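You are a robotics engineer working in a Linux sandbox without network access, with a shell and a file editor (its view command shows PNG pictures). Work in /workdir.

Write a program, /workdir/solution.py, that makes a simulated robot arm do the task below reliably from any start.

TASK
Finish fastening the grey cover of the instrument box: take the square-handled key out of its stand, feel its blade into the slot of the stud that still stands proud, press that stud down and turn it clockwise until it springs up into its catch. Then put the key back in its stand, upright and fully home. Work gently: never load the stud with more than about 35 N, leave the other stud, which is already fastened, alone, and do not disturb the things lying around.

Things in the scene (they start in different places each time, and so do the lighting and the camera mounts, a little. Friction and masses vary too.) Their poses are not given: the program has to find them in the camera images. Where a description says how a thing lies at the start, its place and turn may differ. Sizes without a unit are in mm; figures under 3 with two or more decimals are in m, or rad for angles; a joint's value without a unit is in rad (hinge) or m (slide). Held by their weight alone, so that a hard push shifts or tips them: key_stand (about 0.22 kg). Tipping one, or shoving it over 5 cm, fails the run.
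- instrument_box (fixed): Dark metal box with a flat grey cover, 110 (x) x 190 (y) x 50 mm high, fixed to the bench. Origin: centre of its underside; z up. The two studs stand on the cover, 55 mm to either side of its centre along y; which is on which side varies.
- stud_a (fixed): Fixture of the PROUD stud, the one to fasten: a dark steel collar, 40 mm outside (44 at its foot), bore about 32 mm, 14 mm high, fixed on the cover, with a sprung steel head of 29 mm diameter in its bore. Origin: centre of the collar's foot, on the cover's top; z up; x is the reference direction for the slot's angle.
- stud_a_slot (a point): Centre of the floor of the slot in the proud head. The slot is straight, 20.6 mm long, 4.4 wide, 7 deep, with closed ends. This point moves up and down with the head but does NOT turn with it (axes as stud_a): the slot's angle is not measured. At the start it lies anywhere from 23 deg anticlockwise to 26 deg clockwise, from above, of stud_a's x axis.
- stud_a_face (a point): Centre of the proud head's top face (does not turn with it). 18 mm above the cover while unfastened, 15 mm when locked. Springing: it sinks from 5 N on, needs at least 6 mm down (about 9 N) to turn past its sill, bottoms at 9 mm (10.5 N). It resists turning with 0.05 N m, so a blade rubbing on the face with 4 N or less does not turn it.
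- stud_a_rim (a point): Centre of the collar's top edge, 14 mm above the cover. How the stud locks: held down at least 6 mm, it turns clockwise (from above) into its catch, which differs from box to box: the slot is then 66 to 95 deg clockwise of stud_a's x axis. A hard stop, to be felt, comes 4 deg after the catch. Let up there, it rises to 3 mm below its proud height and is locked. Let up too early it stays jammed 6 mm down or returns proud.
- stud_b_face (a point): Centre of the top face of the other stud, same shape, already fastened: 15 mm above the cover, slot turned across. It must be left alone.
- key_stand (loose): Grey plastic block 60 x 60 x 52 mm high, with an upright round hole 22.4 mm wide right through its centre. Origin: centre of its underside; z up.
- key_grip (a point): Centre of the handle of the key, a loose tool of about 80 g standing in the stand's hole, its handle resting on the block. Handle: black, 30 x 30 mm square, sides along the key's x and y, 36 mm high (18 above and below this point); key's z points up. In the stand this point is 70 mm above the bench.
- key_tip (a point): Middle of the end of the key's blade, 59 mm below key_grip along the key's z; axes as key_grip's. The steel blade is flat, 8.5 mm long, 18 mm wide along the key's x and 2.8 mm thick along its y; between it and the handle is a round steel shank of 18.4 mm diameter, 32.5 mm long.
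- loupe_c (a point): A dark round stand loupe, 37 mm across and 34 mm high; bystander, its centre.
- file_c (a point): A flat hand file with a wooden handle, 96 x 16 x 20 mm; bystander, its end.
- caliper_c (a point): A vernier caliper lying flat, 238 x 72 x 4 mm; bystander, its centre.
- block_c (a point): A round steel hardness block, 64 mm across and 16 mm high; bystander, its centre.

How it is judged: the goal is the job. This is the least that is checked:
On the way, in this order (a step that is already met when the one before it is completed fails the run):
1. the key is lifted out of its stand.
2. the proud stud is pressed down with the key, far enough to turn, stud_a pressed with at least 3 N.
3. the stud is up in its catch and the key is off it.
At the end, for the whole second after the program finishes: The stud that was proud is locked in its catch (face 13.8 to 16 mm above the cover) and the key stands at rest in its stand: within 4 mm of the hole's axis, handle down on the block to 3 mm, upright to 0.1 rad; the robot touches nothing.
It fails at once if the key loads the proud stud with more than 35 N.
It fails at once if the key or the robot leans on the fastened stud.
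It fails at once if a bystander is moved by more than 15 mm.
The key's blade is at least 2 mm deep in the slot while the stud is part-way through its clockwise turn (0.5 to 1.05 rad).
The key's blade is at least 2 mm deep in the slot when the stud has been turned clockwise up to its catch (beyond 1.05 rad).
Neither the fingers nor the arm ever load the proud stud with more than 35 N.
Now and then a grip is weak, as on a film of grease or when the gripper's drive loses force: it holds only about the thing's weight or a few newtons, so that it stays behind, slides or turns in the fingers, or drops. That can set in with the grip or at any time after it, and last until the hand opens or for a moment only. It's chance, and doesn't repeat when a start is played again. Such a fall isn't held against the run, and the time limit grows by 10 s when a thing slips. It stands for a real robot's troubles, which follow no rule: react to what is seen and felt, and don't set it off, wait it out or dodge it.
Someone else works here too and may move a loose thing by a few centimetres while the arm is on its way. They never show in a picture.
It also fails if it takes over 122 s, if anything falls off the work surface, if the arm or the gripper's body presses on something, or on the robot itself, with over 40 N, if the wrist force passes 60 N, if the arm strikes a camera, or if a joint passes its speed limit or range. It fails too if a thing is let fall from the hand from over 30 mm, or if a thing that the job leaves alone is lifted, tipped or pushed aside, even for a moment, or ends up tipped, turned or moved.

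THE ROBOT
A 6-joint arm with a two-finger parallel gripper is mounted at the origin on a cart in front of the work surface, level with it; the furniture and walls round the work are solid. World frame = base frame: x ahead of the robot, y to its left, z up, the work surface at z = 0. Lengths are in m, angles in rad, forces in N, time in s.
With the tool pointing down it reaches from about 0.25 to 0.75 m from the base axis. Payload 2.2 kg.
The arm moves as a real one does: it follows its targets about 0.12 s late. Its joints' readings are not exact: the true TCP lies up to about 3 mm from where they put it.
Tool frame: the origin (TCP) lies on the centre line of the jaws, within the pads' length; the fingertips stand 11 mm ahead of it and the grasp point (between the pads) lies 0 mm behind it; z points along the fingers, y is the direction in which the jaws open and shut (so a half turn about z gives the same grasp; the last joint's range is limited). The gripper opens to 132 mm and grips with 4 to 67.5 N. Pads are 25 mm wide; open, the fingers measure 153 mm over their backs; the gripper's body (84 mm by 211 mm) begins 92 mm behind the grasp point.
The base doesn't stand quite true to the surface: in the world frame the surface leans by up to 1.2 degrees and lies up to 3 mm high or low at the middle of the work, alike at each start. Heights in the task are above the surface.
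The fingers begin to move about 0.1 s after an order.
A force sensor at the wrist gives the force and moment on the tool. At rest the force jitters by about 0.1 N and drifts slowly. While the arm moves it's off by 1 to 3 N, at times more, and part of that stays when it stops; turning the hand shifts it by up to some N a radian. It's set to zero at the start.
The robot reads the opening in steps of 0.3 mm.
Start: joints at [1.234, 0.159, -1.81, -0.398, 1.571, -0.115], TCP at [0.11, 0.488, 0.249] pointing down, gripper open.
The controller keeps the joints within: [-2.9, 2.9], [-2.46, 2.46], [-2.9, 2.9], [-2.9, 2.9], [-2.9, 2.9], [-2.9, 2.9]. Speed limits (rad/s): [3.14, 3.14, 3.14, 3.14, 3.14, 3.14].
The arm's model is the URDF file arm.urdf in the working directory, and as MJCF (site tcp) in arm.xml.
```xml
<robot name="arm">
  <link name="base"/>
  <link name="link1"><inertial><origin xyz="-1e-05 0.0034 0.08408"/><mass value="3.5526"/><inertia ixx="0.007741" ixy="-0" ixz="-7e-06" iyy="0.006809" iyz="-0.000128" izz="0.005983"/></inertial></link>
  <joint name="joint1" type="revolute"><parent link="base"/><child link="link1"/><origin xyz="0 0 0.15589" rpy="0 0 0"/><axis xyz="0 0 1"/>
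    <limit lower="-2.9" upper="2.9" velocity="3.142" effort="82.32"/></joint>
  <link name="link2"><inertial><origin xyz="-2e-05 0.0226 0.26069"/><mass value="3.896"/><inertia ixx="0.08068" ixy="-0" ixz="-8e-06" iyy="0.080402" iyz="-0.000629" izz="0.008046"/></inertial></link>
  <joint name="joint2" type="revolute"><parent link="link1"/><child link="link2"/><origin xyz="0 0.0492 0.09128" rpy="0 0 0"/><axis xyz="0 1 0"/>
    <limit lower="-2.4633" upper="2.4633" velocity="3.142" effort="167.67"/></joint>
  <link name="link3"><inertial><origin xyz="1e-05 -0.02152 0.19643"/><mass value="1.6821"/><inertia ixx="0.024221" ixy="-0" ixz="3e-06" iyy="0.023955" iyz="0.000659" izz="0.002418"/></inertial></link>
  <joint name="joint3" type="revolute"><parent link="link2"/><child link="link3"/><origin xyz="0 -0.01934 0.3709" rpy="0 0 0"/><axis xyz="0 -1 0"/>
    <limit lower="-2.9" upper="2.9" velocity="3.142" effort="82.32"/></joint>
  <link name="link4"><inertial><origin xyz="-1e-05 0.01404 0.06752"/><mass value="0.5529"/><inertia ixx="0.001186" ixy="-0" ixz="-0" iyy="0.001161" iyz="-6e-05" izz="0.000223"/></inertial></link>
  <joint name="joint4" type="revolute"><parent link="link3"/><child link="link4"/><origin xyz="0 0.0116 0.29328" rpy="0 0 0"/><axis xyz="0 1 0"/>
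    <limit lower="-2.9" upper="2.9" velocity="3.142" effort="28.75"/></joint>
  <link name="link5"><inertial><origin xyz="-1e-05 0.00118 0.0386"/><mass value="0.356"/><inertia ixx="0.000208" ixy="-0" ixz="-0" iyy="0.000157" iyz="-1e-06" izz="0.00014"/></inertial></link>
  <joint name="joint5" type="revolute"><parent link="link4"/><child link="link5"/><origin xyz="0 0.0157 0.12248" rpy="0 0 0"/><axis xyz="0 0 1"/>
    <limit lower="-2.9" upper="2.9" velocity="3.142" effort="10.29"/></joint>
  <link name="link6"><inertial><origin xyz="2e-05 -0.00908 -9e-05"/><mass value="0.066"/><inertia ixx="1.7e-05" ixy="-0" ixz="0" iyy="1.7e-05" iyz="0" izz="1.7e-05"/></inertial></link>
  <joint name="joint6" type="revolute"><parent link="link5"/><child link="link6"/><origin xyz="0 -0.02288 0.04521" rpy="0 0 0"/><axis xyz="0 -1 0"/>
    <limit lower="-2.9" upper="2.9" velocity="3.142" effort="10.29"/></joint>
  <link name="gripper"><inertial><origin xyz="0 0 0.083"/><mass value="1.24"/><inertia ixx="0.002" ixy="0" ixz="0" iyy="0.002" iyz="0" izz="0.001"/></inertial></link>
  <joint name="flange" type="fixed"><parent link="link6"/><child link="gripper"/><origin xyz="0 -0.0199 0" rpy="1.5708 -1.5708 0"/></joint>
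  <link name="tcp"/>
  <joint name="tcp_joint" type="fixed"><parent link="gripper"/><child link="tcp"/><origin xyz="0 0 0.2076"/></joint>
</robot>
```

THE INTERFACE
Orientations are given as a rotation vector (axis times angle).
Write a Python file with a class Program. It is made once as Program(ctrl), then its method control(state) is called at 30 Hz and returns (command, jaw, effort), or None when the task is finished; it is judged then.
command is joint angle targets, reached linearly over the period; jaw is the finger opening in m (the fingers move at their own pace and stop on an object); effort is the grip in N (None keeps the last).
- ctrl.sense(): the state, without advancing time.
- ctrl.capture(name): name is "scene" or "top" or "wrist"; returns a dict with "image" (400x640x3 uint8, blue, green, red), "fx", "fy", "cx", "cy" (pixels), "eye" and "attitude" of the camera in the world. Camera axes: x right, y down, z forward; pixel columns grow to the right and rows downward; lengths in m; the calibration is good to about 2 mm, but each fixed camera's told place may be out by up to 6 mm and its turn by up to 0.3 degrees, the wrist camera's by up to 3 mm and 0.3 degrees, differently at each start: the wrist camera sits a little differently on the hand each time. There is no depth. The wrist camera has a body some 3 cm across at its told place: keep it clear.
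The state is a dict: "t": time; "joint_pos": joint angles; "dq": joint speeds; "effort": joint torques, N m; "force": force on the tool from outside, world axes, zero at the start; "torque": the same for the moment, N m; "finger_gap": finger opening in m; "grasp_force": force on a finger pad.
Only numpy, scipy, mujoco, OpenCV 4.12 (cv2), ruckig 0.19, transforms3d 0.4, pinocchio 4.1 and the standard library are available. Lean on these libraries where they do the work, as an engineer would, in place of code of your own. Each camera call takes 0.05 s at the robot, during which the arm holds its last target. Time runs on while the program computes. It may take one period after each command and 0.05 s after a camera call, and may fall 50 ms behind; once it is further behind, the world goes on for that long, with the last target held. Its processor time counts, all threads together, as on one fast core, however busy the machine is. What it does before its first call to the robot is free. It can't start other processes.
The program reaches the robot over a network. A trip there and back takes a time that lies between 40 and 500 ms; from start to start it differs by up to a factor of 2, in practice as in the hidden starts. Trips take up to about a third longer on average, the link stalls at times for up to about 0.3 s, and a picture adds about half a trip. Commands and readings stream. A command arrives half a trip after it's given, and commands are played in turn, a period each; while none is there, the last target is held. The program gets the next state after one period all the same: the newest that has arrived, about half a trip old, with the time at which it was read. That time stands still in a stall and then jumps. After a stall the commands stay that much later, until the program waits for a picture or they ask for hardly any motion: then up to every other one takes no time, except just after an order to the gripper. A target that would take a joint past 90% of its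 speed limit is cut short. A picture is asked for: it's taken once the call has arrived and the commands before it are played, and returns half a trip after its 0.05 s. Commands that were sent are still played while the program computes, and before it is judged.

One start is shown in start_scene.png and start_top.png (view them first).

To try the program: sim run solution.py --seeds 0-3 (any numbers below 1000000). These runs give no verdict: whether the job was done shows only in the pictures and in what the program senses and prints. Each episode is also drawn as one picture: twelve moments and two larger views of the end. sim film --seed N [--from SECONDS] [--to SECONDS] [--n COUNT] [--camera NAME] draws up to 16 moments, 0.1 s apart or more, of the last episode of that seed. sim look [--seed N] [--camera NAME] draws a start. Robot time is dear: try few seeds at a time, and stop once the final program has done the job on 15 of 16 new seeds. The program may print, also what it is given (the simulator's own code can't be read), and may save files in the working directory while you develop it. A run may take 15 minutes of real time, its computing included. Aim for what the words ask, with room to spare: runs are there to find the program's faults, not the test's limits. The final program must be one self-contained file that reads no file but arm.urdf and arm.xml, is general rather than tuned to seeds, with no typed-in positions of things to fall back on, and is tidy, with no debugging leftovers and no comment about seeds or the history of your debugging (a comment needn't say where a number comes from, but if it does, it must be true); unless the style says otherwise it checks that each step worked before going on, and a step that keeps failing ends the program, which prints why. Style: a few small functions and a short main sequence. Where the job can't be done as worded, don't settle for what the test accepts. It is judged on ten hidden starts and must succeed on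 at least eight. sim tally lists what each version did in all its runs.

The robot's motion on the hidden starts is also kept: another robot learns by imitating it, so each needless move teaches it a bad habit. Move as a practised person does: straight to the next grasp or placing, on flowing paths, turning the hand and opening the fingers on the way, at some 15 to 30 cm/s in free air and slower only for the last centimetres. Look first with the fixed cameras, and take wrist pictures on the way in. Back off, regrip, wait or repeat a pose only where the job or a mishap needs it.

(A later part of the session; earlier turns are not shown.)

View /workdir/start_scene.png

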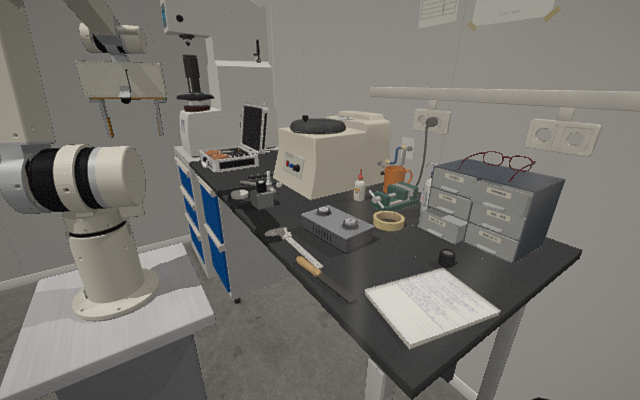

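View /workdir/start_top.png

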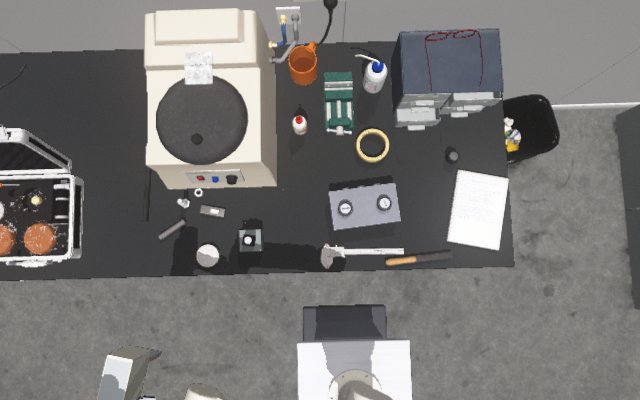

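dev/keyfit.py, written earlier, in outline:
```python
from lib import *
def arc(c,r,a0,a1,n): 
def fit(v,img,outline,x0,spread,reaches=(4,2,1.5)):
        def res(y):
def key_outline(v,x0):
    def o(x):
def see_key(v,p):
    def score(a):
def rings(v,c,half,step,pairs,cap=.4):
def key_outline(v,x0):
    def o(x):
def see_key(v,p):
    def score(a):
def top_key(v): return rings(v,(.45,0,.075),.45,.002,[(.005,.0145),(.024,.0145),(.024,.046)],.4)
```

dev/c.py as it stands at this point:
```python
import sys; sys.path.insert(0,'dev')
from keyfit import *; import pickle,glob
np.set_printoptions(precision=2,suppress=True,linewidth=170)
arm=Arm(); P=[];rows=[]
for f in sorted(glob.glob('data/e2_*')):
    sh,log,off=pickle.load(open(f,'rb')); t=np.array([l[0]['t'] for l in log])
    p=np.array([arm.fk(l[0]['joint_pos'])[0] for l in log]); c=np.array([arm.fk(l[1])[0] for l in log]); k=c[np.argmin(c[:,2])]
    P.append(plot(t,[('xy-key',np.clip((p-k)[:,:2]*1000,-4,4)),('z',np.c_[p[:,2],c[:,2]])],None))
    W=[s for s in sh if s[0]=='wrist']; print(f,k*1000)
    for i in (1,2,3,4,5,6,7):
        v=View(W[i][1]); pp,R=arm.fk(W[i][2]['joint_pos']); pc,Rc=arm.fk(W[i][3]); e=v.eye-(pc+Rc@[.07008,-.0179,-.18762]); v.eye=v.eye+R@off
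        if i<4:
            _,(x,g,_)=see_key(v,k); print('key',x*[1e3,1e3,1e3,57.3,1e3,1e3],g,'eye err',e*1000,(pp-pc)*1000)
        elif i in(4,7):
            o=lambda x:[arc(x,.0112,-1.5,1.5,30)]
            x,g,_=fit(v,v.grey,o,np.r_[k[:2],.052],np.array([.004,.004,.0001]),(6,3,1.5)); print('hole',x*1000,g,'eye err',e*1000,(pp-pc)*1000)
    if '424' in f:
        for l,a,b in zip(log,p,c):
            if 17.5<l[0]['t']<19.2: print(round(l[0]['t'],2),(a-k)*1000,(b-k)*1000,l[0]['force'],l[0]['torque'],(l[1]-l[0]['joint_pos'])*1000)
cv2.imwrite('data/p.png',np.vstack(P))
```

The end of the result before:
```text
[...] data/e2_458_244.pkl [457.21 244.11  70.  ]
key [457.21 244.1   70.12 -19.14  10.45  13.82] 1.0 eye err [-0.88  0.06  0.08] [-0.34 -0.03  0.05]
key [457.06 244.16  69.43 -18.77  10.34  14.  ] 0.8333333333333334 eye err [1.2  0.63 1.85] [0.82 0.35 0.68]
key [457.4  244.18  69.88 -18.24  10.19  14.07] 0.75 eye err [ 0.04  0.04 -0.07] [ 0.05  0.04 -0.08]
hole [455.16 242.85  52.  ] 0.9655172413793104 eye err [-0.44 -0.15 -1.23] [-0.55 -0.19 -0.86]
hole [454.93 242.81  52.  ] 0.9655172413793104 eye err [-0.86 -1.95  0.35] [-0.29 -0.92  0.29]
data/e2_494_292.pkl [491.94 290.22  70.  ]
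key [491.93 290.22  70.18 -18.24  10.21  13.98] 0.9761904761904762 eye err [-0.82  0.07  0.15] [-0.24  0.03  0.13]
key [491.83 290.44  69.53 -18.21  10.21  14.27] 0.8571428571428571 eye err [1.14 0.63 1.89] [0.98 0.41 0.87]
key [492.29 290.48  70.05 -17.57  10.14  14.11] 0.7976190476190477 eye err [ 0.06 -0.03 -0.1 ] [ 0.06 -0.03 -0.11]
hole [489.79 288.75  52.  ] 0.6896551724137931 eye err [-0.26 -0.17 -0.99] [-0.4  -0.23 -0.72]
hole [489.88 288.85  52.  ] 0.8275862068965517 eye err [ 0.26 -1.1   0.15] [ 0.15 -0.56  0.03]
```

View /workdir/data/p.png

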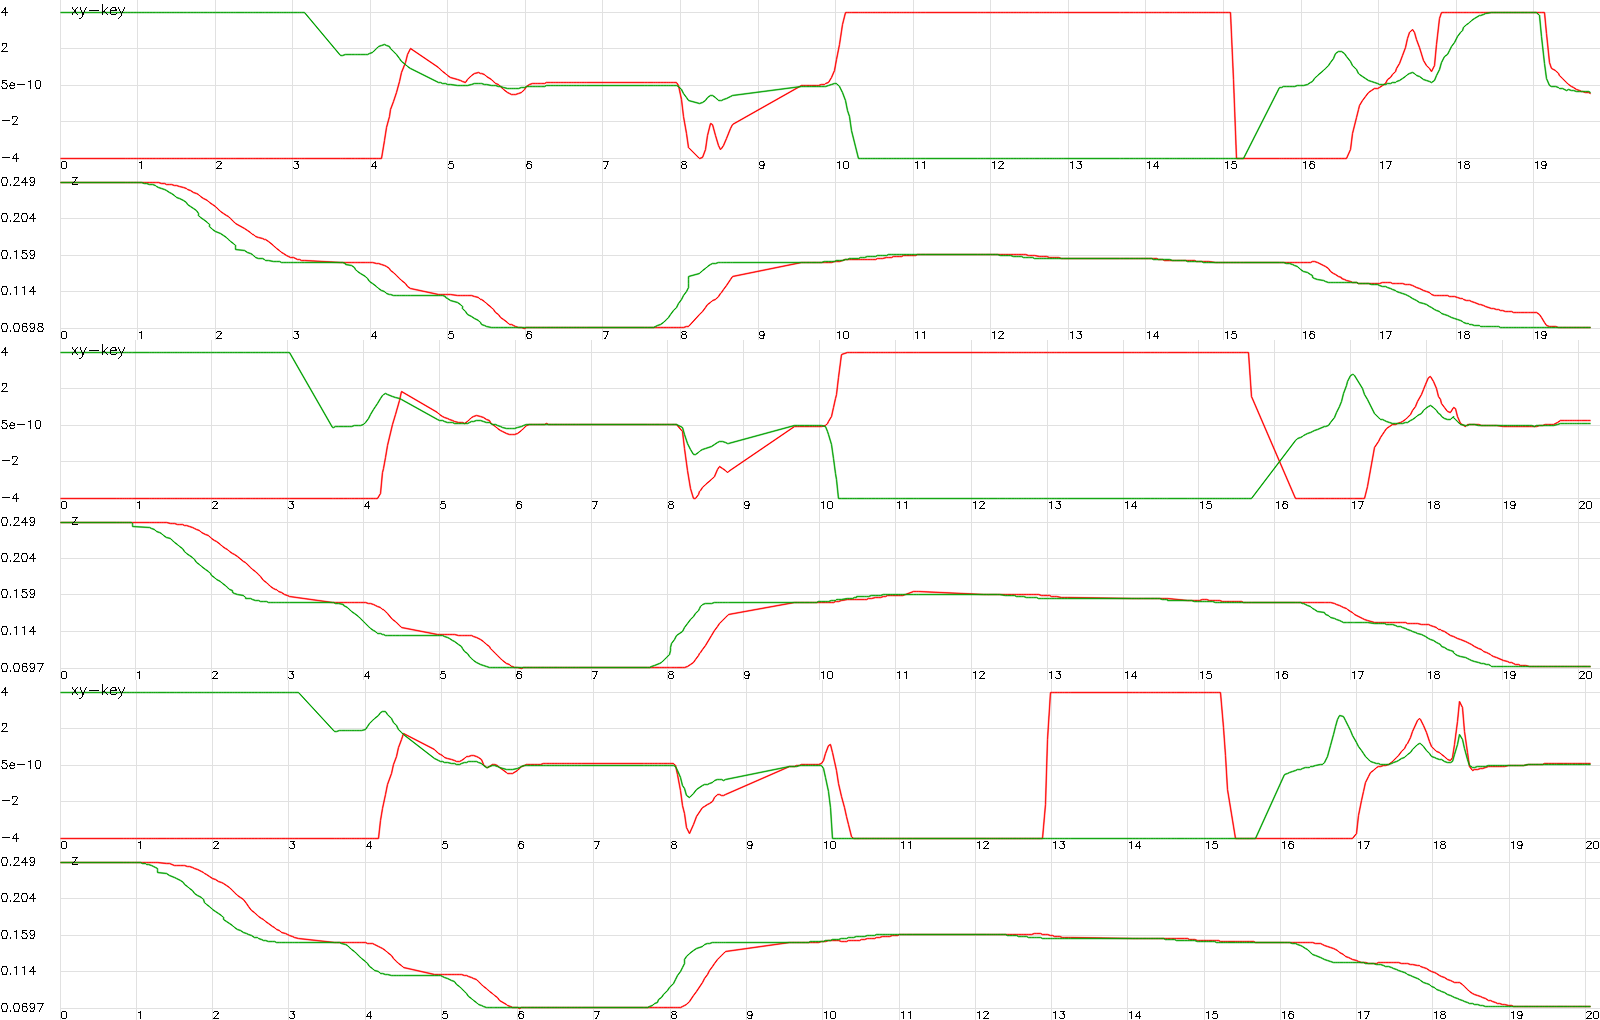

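```bash
cd /workdir; cat > dev/c.py <<'E'
import sys; sys.path.insert(0,'dev')
from keyfit import *; import pickle,glob
np.set_printoptions(precision=2,suppress=True,linewidth=200)
arm=Arm()
sh,log,off=pickle.load(open('data/e2_458_244.pkl','rb'))
def grav(q):
    arm.d.qpos[:]=q; arm.d.qvel[:]=0; mujoco.mj_forward(arm.m,arm.d); return arm.d.qfrc_bias.copy()
q0=log[-1][1]
for s,q in log:
    if 16.9<s['t']<19.6: print(f"{s['t']:.3f}",(arm.fk(s['joint_pos'])[0]-arm.fk(q0)[0])*1000,((q-q0)*1000)[1:4],((s['joint_pos']-q0)*1000)[:4],(s['dq']*1000)[1:4],(s['effort']-grav(s['joint_pos']))[:4])
E
python3 dev/c.py
cat > dev/b.py <<'E'
import sys; sys.path.insert(0,'dev')
from keyfit import *; import pickle
np.set_printoptions(precision=3,suppress=True)
s=pickle.load(open('data/snap0.pkl','rb'))['top']; A=[];K=[];S=[];ims=[]
for i in range(100,160):
    s['image']=cv2.imread(f'data/top_{i}.png'); v=View(s); k=top_key(v); st=top_studs(v)
    K.append([k[0][0],k[1][0],*k[0][1][:2]]); d=st[0][1]-st[1][1]; S.append([st[1][0],st[2][0],np.linalg.norm(d),np.degrees(np.arctan(d[0]/d[1])),*((st[0][1]+st[1][1])/2)[:2]])
    _,(x,g,_)=see_key(v,k[0][1]) ; A.append(np.degrees(x[3]))
    ims.append(cv2.resize(cv2.getRectSubPix(v.image,(30,30),tuple(v.project(k[0][1]))),None,fx=5,fy=5,interpolation=cv2.INTER_CUBIC))
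print(np.min(K,0),np.max(K,0)); print(np.min(S,0),np.max(S,0)); print(np.sort(A).round())
cv2.imwrite('data/m.png',np.vstack([np.hstack(ims[i:i+12]) for i in range(0,60,12)]))
E
python3 dev/b.py
```

View /workdir/data/m.png

```text
16.908 [-15.6    1.7   72.94] [-129.39   54.39  183.78] [  14.69 -192.99   36.16  228.19] [ 174.98   44.31 -125.66] [-3.52 15.06  5.81 -1.92]
16.942 [-14.53   2.15  71.19] [-127.65   54.97  182.62] [  14.69 -186.88   37.7   223.81] [ 190.65   48.02 -136.41] [-5.58 14.67  5.86 -1.85]
16.958 [-13.97   2.38  70.26] [-126.67   55.29  181.96] [  14.69 -183.64   38.53  221.51] [ 196.47   50.97 -140.06] [-6.53 14.34  5.86 -1.79]
16.992 [-12.71   2.69  68.31] [-126.28   55.42  181.7 ] [  14.29 -176.91   40.28  216.8 ] [ 205.49   54.03 -141.42] [-6.49 13.74  5.85 -1.9 ]
17.025 [-11.29   2.77  66.31] [-126.22   55.44  181.66] [  13.35 -170.     42.12  212.03] [ 208.52   55.63 -142.67] [-6.02 12.97  5.85 -1.89]
17.033 [-10.92   2.75  65.8 ] [-126.22   55.44  181.66] [  13.04 -168.26   42.6   210.84] [ 208.36   57.98 -141.32] [-6.   12.8   5.86 -1.84]
17.050 [-10.17   2.7   64.8 ] [-126.22   55.44  181.66] [  12.39 -164.8    43.54  208.49] [ 206.54   56.7  -139.88] [-5.8  12.31  5.77 -1.92]
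17.050 [-10.17   2.7   64.8 ] [-126.22   55.44  181.66] [  12.39 -164.8    43.54  208.49] [ 206.54   56.7  -139.88] [-5.8  12.31  5.77 -1.92]
17.050 [-10.17   2.7   64.8 ] [-126.22   55.44  181.66] [  12.39 -164.8    43.54  208.49] [ 206.54   56.7  -139.88] [-5.8  12.31  5.77 -1.92]
17.150 [-5.74  1.98 59.27] [-126.21   55.44  181.65] [   7.77 -145.69   49.04  195.66] [ 168.06   51.15 -110.06] [-5.22  9.78  5.54 -1.74]
17.183 [-4.46  1.67 57.75] [-126.18   55.42  181.6 ] [   6.28 -140.44   50.62  192.2 ] [146.93  43.89 -95.43] [-5.1   9.04  5.52 -1.81]
17.217 [-3.35  1.38 56.47] [-126.09   55.36  181.45] [   4.93 -135.97   52.    189.25] [121.54  37.96 -79.71] [-4.97  8.42  5.43 -1.74]
17.317 [-1.25  0.64 54.21] [-125.91   55.26  181.17] [   2.07 -128.09   54.49  184.03] [ 34.04  10.95 -23.84] [-4.76  7.32  5.34 -1.74]
17.358 [-0.89  0.44 54.  ] [-125.63   55.09  180.72] [   1.43 -127.21   54.8   183.28] [  9.65   4.37 -13.89] [-4.9   8.64  5.41 -1.79]
17.392 [-0.68  0.33 54.03] [-125.23   54.85  180.08] [   1.09 -127.04   54.92  182.88] [  3.29   3.33 -12.06] [-5.05 10.24  5.6  -1.82]
17.417 [-0.52  0.28 54.08] [-124.69   54.53  179.22] [   0.88 -126.98   55.02  182.56] [  3.26   4.34 -13.53] [-4.95 10.73  5.55 -1.76]
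17.442 [-0.36  0.24 54.14] [-124.     54.11  178.12] [   0.69 -126.89   55.13  182.24] [  4.84   5.29 -12.04] [-5.   10.76  5.55 -1.7 ]
17.475 [-0.18  0.2  54.17] [-123.15   53.61  176.75] [   0.49 -126.75   55.29  181.92] [ 4.34  4.31 -8.08] [-5.05 10.55  5.44 -1.7 ]
17.508 [-0.06  0.15 54.19] [-122.12   53.    175.12] [   0.33 -126.63   55.41  181.73] [ 2.66  2.17 -2.88] [-5.03 10.45  5.37 -1.68]
17.550 [ 0.    0.11 54.17] [-120.91   52.28  173.19] [   0.2  -126.53   55.46  181.63] [ 1.66  0.47 -2.27] [-5.06 10.53  5.46 -1.68]
17.583 [ 0.03  0.08 54.15] [-119.51   51.47  170.98] [   0.12 -126.46   55.46  181.54] [ 1.35 -0.02 -1.46] [-5.05 10.69  5.4  -1.74]
17.617 [ 0.07  0.07 54.13] [-117.93   50.55  168.48] [   0.07 -126.37   55.47  181.39] [ 3.01 -0.35 -6.31] [-5.08 10.75  5.2  -1.79]
17.650 [ 0.12  0.07 54.1 ] [-116.15   49.53  165.67] [   0.04 -126.22   55.46  181.13] [  5.3   -1.32 -10.09] [-5.14 10.92  5.01 -1.76]
17.683 [ 0.2   0.09 54.05] [-114.17   48.41  162.58] [   0.02 -125.99   55.47  180.73] [  8.67  -0.78 -13.94] [-5.12 11.08  4.69 -1.81]
17.717 [ 0.29  0.12 53.96] [-112.01   47.19  159.2 ] [   0.   -125.64   55.46  180.16] [ 12.18   0.62 -19.25] [-5.15 11.21  4.21 -1.8 ]
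17.750 [ 0.42  0.16 53.85] [-109.66   45.89  155.55] [   0.   -125.17   55.47  179.4 ] [ 16.4    0.23 -25.51] [-5.09 11.35  3.65 -1.81]
17.783 [ 0.58  0.22 53.69] [-107.13   44.49  151.62] [  -0.01 -124.55   55.46  178.42] [ 21.63   0.02 -34.03] [-5.12 11.43  2.92 -1.81]
17.817 [ 0.77  0.3  53.5 ] [-104.42   43.03  147.45] [  -0.01 -123.78   55.47  177.19] [ 25.9    0.17 -40.67] [-5.07 11.5   1.98 -1.71]
17.850 [ 1.01  0.39 53.26] [-101.54   41.49  143.03] [  -0.01 -122.83   55.46  175.71] [ 31.08  -0.88 -47.5 ] [-5.2  11.58  0.91 -1.76]
17.883 [ 1.29  0.51 52.98] [-98.5   39.89 138.38] [  -0.01 -121.71   55.47  173.95] [ 36.68  -0.42 -58.  ] [-5.17 11.74 -0.43 -1.83]
17.925 [ 1.66  0.66 52.57] [-95.3   38.23 133.53] [  -0.01 -120.13   55.46  171.56] [ 38.99   0.3  -56.26] [-5.13 11.19 -2.1  -1.81]
17.958 [ 1.97  0.78 52.22] [-91.96  36.54 128.5 ] [  -0.01 -118.82   55.47  169.61] [ 41.31  -0.07 -61.58] [-5.13 11.54 -3.81 -1.84]
17.983 [ 2.23  0.88 51.94] [-88.5  34.8 123.3] [  -0.01 -117.74   55.47  167.94] [ 44.86  -0.39 -71.86] [-5.09 11.9  -5.18 -1.87]
18.017 [ 2.6   1.03 51.51] [-84.92  33.05 117.96] [  -0.02 -116.15   55.29  165.24] [ 49.56 -17.91 -90.73] [-5.16 12.15 -6.22 -1.83]
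18.050 [ 2.68  1.06 50.73] [-81.23  31.27 112.51] [  -0.01 -114.34   54.28  162.07] [ 56.89 -42.31 -98.04] [-5.13 12.47 -6.14 -1.64]
18.092 [ 2.39  0.95 49.28] [-77.46  29.49 106.95] [  -0.01 -111.73   52.11  157.95] [  68.01  -60.59 -102.29] [-5.16 12.47 -5.6  -1.78]
18.125 [ 1.99  0.79 47.86] [-73.62  27.71 101.33] [  -0.01 -109.36   49.98  154.47] [  74.66  -66.48 -108.64] [-5.1  12.34 -5.17 -1.86]
18.158 [ 1.58  0.62 46.34] [-69.72  25.95  95.66] [  -0.01 -106.77   47.74  150.71] [  81.    -67.97 -118.26] [-5.14 12.31 -4.92 -1.9 ]
18.175 [ 1.4   0.55 45.57] [-65.78  24.2   89.98] [  -0.01 -105.4    46.64  148.71] [  82.96  -66.8  -123.17] [-5.17 12.24 -4.82 -1.87]
18.200 [ 1.17  0.46 44.41] [-61.82  22.48  84.3 ] [  -0.01 -103.26   45.01  145.55] [  86.76  -63.93 -130.17] [-5.14 12.18 -4.79 -1.92]
18.233 [ 0.93  0.36 42.87] [-57.86  20.79  78.65] [  -0.01 -100.28   42.94  141.09] [  92.    -60.71 -138.26] [-5.1  12.13 -4.81 -1.92]
18.267 [ 0.77  0.3  41.33] [-53.91  19.15  73.07] [ -0.01 -97.16  40.94 136.37] [  96.48  -58.79 -145.71] [-5.09 12.19 -4.88 -1.91]
18.317 [ 0.7   0.27 39.11] [-50.    17.56  67.56] [ -0.   -92.32  38.14 128.73] [  87.76  -44.96 -173.91] [-5.12 12.54 -5.02 -1.63]
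18.350 [ 0.98  0.46 37.92] [-46.14  16.02  62.16] [  0.08 -89.12  36.58 122.66] [ 107.7   -63.23 -165.89] [-5.12 14.83 -6.32 -1.22]
18.358 [ 0.95  0.42 37.49] [-42.35  14.53  56.88] [  0.05 -88.23  36.08 121.41] [ 104.54  -55.66 -139.98] [-5.12 14.02 -5.91 -1.55]
18.375 [ 0.89  0.32 36.67] [-38.64  13.12  51.76] [ -0.06 -86.52  35.19 119.17] [ 103.88  -56.81 -136.41] [-5.09 12.63 -5.26 -1.86]
18.408 [ 0.47  0.2  34.8 ] [-35.04  11.77  46.81] [  0.02 -82.95  33.12 114.96] [ 100.1   -59.76 -107.37] [-5.15  9.16 -4.44 -1.77]
18.442 [ 0.07  0.02 33.18] [-31.56  10.49  42.05] [ -0.02 -79.94  31.35 111.65] [ 84.1  -50.31 -99.22] [-5.11  9.89 -4.28 -2.02]
18.508 [-0.06 -0.02 30.71] [-28.22   9.28  37.5 ] [  0.01 -74.48  28.47 103.54] [  87.06  -42.77 -144.15] [-5.06 12.86 -4.88 -2.01]
18.542 [ 0.01 -0.01 29.41] [-25.03   8.16  33.18] [ -0.02 -71.37  27.    98.63] [  97.8   -46.33 -153.32] [-5.12 13.11 -4.94 -2.04]
18.558 [ 0.03  0.01 28.71] [-22.     7.1   29.11] [ -0.   -69.7   26.2   96.02] [ 103.08  -48.26 -160.12] [-5.03 13.13 -4.89 -2.04]
18.592 [ 0.05  0.   27.18] [-19.15   6.13  25.28] [ -0.02 -66.11  24.55  90.64] [ 111.38  -50.12 -164.62] [-5.15 12.84 -4.75 -2.  ]
18.625 [ 0.03  0.   25.54] [-16.49   5.24  21.73] [ -0.01 -62.3   22.82  85.14] [ 116.68  -51.05 -166.46] [-5.11 12.43 -4.62 -2.1 ]
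18.683 [ 0.01 -0.01 22.6 ] [-14.02   4.42  18.44] [ -0.01 -55.4   19.87  75.36] [ 119.65  -48.6  -166.65] [-5.   11.94 -4.68 -1.98]
18.717 [-0.   -0.02 20.93] [-11.76   3.68  15.45] [ -0.02 -51.44  18.25  69.83] [ 118.72  -47.47 -162.4 ] [-5.06 11.79 -4.66 -1.94]
18.750 [-0.01 -0.02 19.28] [-9.71  3.02 12.73] [ -0.02 -47.53  16.68  64.4 ] [ 116.36  -46.62 -161.79] [-5.   11.64 -4.64 -1.98]
18.783 [-0.02 -0.02 17.68] [-7.87  2.43 10.31] [ -0.01 -43.68  15.18  59.1 ] [ 113.87  -44.84 -156.89] [-5.13 11.48 -4.64 -1.96]
18.817 [-0.03 -0.03 16.12] [-6.25  1.92  8.17] [ -0.02 -39.94  13.74  53.95] [ 110.68  -41.97 -152.34] [-5.07 11.36 -4.59 -1.92]
18.833 [-0.03 -0.03 15.36] [-4.83  1.48  6.31] [ -0.02 -38.1   13.04  51.43] [ 109.7   -41.66 -149.79] [-5.08 11.38 -4.64 -1.93]
18.833 [-0.03 -0.03 15.36] [-3.63  1.11  4.73] [ -0.02 -38.1   13.04  51.43] [ 109.7   -41.66 -149.79] [-5.08 11.38 -4.64 -1.93]
18.850 [-0.03 -0.03 14.61] [-2.62  0.8   3.42] [ -0.02 -36.29  12.36  48.95] [ 107.99  -41.26 -148.34] [-5.09 11.28 -4.54 -1.95]
18.883 [-0.04 -0.03 13.16] [-1.8   0.55  2.35] [ -0.01 -32.78  11.05  44.15] [ 104.03  -38.22 -141.18] [-5.06 11.21 -4.58 -1.89]
18.917 [-0.05 -0.03 11.77] [-1.17  0.35  1.52] [ -0.02 -29.39   9.82  39.55] [  99.55  -36.36 -135.14] [-5.05 11.1  -4.52 -1.93]
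19.017 [-0.06 -0.04  8.02] [-0.69  0.21  0.9 ] [ -0.02 -20.19   6.56  27.13] [  83.83  -28.54 -113.91] [-5.06 10.76 -4.53 -1.89]
19.058 [-0.07 -0.04  6.66] [-0.36  0.11  0.48] [ -0.01 -16.82   5.41  22.62] [  76.38  -26.08 -102.32] [-5.02 10.66 -4.47 -1.84]
19.092 [-0.07 -0.05  5.66] [-0.16  0.05  0.21] [ -0.02 -14.34   4.58  19.32] [ 70.7  -23.96 -95.46] [-5.1  10.59 -4.42 -1.91]
19.117 [-0.08 -0.05  4.97] [-0.05  0.01  0.06] [ -0.02 -12.62   4.01  17.03] [ 67.17 -21.55 -88.3 ] [-5.08 10.52 -4.4  -1.93]
19.142 [-0.08 -0.05  4.32] [-0.01  0.    0.01] [ -0.02 -11.01   3.48  14.89] [ 62.22 -20.16 -82.01] [-5.03 10.49 -4.44 -1.9 ]
19.175 [-0.08 -0.05  3.54] [0. 0. 0.] [-0.02 -9.05  2.84 12.3 ] [ 54.68 -17.57 -73.35] [-5.07 10.37 -4.47 -1.92]
19.208 [-0.08 -0.05  2.84] [0. 0. 0.] [-0.02 -7.3   2.28  9.98] [ 49.97 -16.02 -66.11] [-5.03 10.3  -4.4  -1.89]
19.233 [-0.08 -0.05  2.37] [0. 0. 0.] [-0.02 -6.13  1.9   8.43] [ 44.37 -14.36 -58.75] [-5.05 10.18 -4.32 -1.95]
19.267 [-0.09 -0.05  1.82] [0. 0. 0.] [-0.02 -4.74  1.46  6.61] [ 38.34 -11.16 -51.51] [-5.04 10.19 -4.38 -1.89]
19.300 [-0.09 -0.05  1.35] [0. 0. 0.] [-0.02 -3.57  1.09  5.06] [ 32.38  -9.85 -42.6 ] [-5.03 10.12 -4.35 -1.86]
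19.350 [-0.09 -0.05  0.79] [0. 0. 0.] [-0.02 -2.18  0.64  3.21] [ 24.02  -7.92 -30.74] [-5.03 10.09 -4.33 -1.92]
19.383 [-0.09 -0.05  0.52] [0. 0. 0.] [-0.02 -1.47  0.42  2.27] [ 18.67  -5.67 -24.45] [-5.02 10.06 -4.29 -1.92]
19.417 [-0.08 -0.06  0.31] [0. 0. 0.] [-0.02 -0.94  0.25  1.55] [ 13.81  -4.25 -20.57] [-5.   10.12 -4.24 -1.89]
19.450 [-0.07 -0.05  0.16] [0. 0. 0.] [-0.02 -0.55  0.13  0.97] [  9.72  -2.97 -14.06] [-5.08 10.19 -4.32 -1.95]
19.483 [-0.04 -0.04  0.08] [0. 0. 0.] [-0.02 -0.28  0.07  0.55] [  6.1   -1.6  -10.79] [-5.04 10.14 -4.38 -1.88]
19.525 [-0.02 -0.02  0.03] [0. 0. 0.] [-0.02 -0.11  0.03  0.23] [ 3.16 -0.53 -5.04] [-4.97 10.26 -4.35 -1.89]
19.558 [ 0.   -0.02  0.02] [0. 0. 0.] [-0.02 -0.06  0.02  0.11] [ 0.47  0.15 -1.7 ] [-5.01 10.36 -4.39 -1.93]
19.592 [ 0.01 -0.01  0.03] [0. 0. 0.] [-0.01 -0.05  0.02  0.04] [-0.01 -0.19 -1.04] [-5.08 10.46 -4.41 -1.84]
19.592 [ 0.01 -0.01  0.03] [0. 0. 0.] [-0.01 -0.05  0.02  0.04] [-0.01 -0.19 -1.04] [-5.08 10.46 -4.41 -1.84]
[0.92  0.417 0.37  0.1  ] [0.96  0.513 0.544 0.356]
[  0.81    0.652   0.105 -16.091   0.405  -0.18 ] [ 0.92   0.833  0.111 17.418  0.563  0.07 ]
[-41. -40. -40. -35. -35. -33. -32. -30. -28. -28. -26. -24. -22. -17.
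 -15. -14. -13. -12. -11.  -9.  -8.  -8.  -4.  -2.   1.   2.   2.   5.
   5.   6.   7.   8.  11.  13.  13.  16.  19.  20.  20.  21.  22.  26.
  27.  29.  30.  30.  31.  31.  33.  36.  36.  38.  38.  38.  40.  42.
  42.  44.  44.  46.]
```

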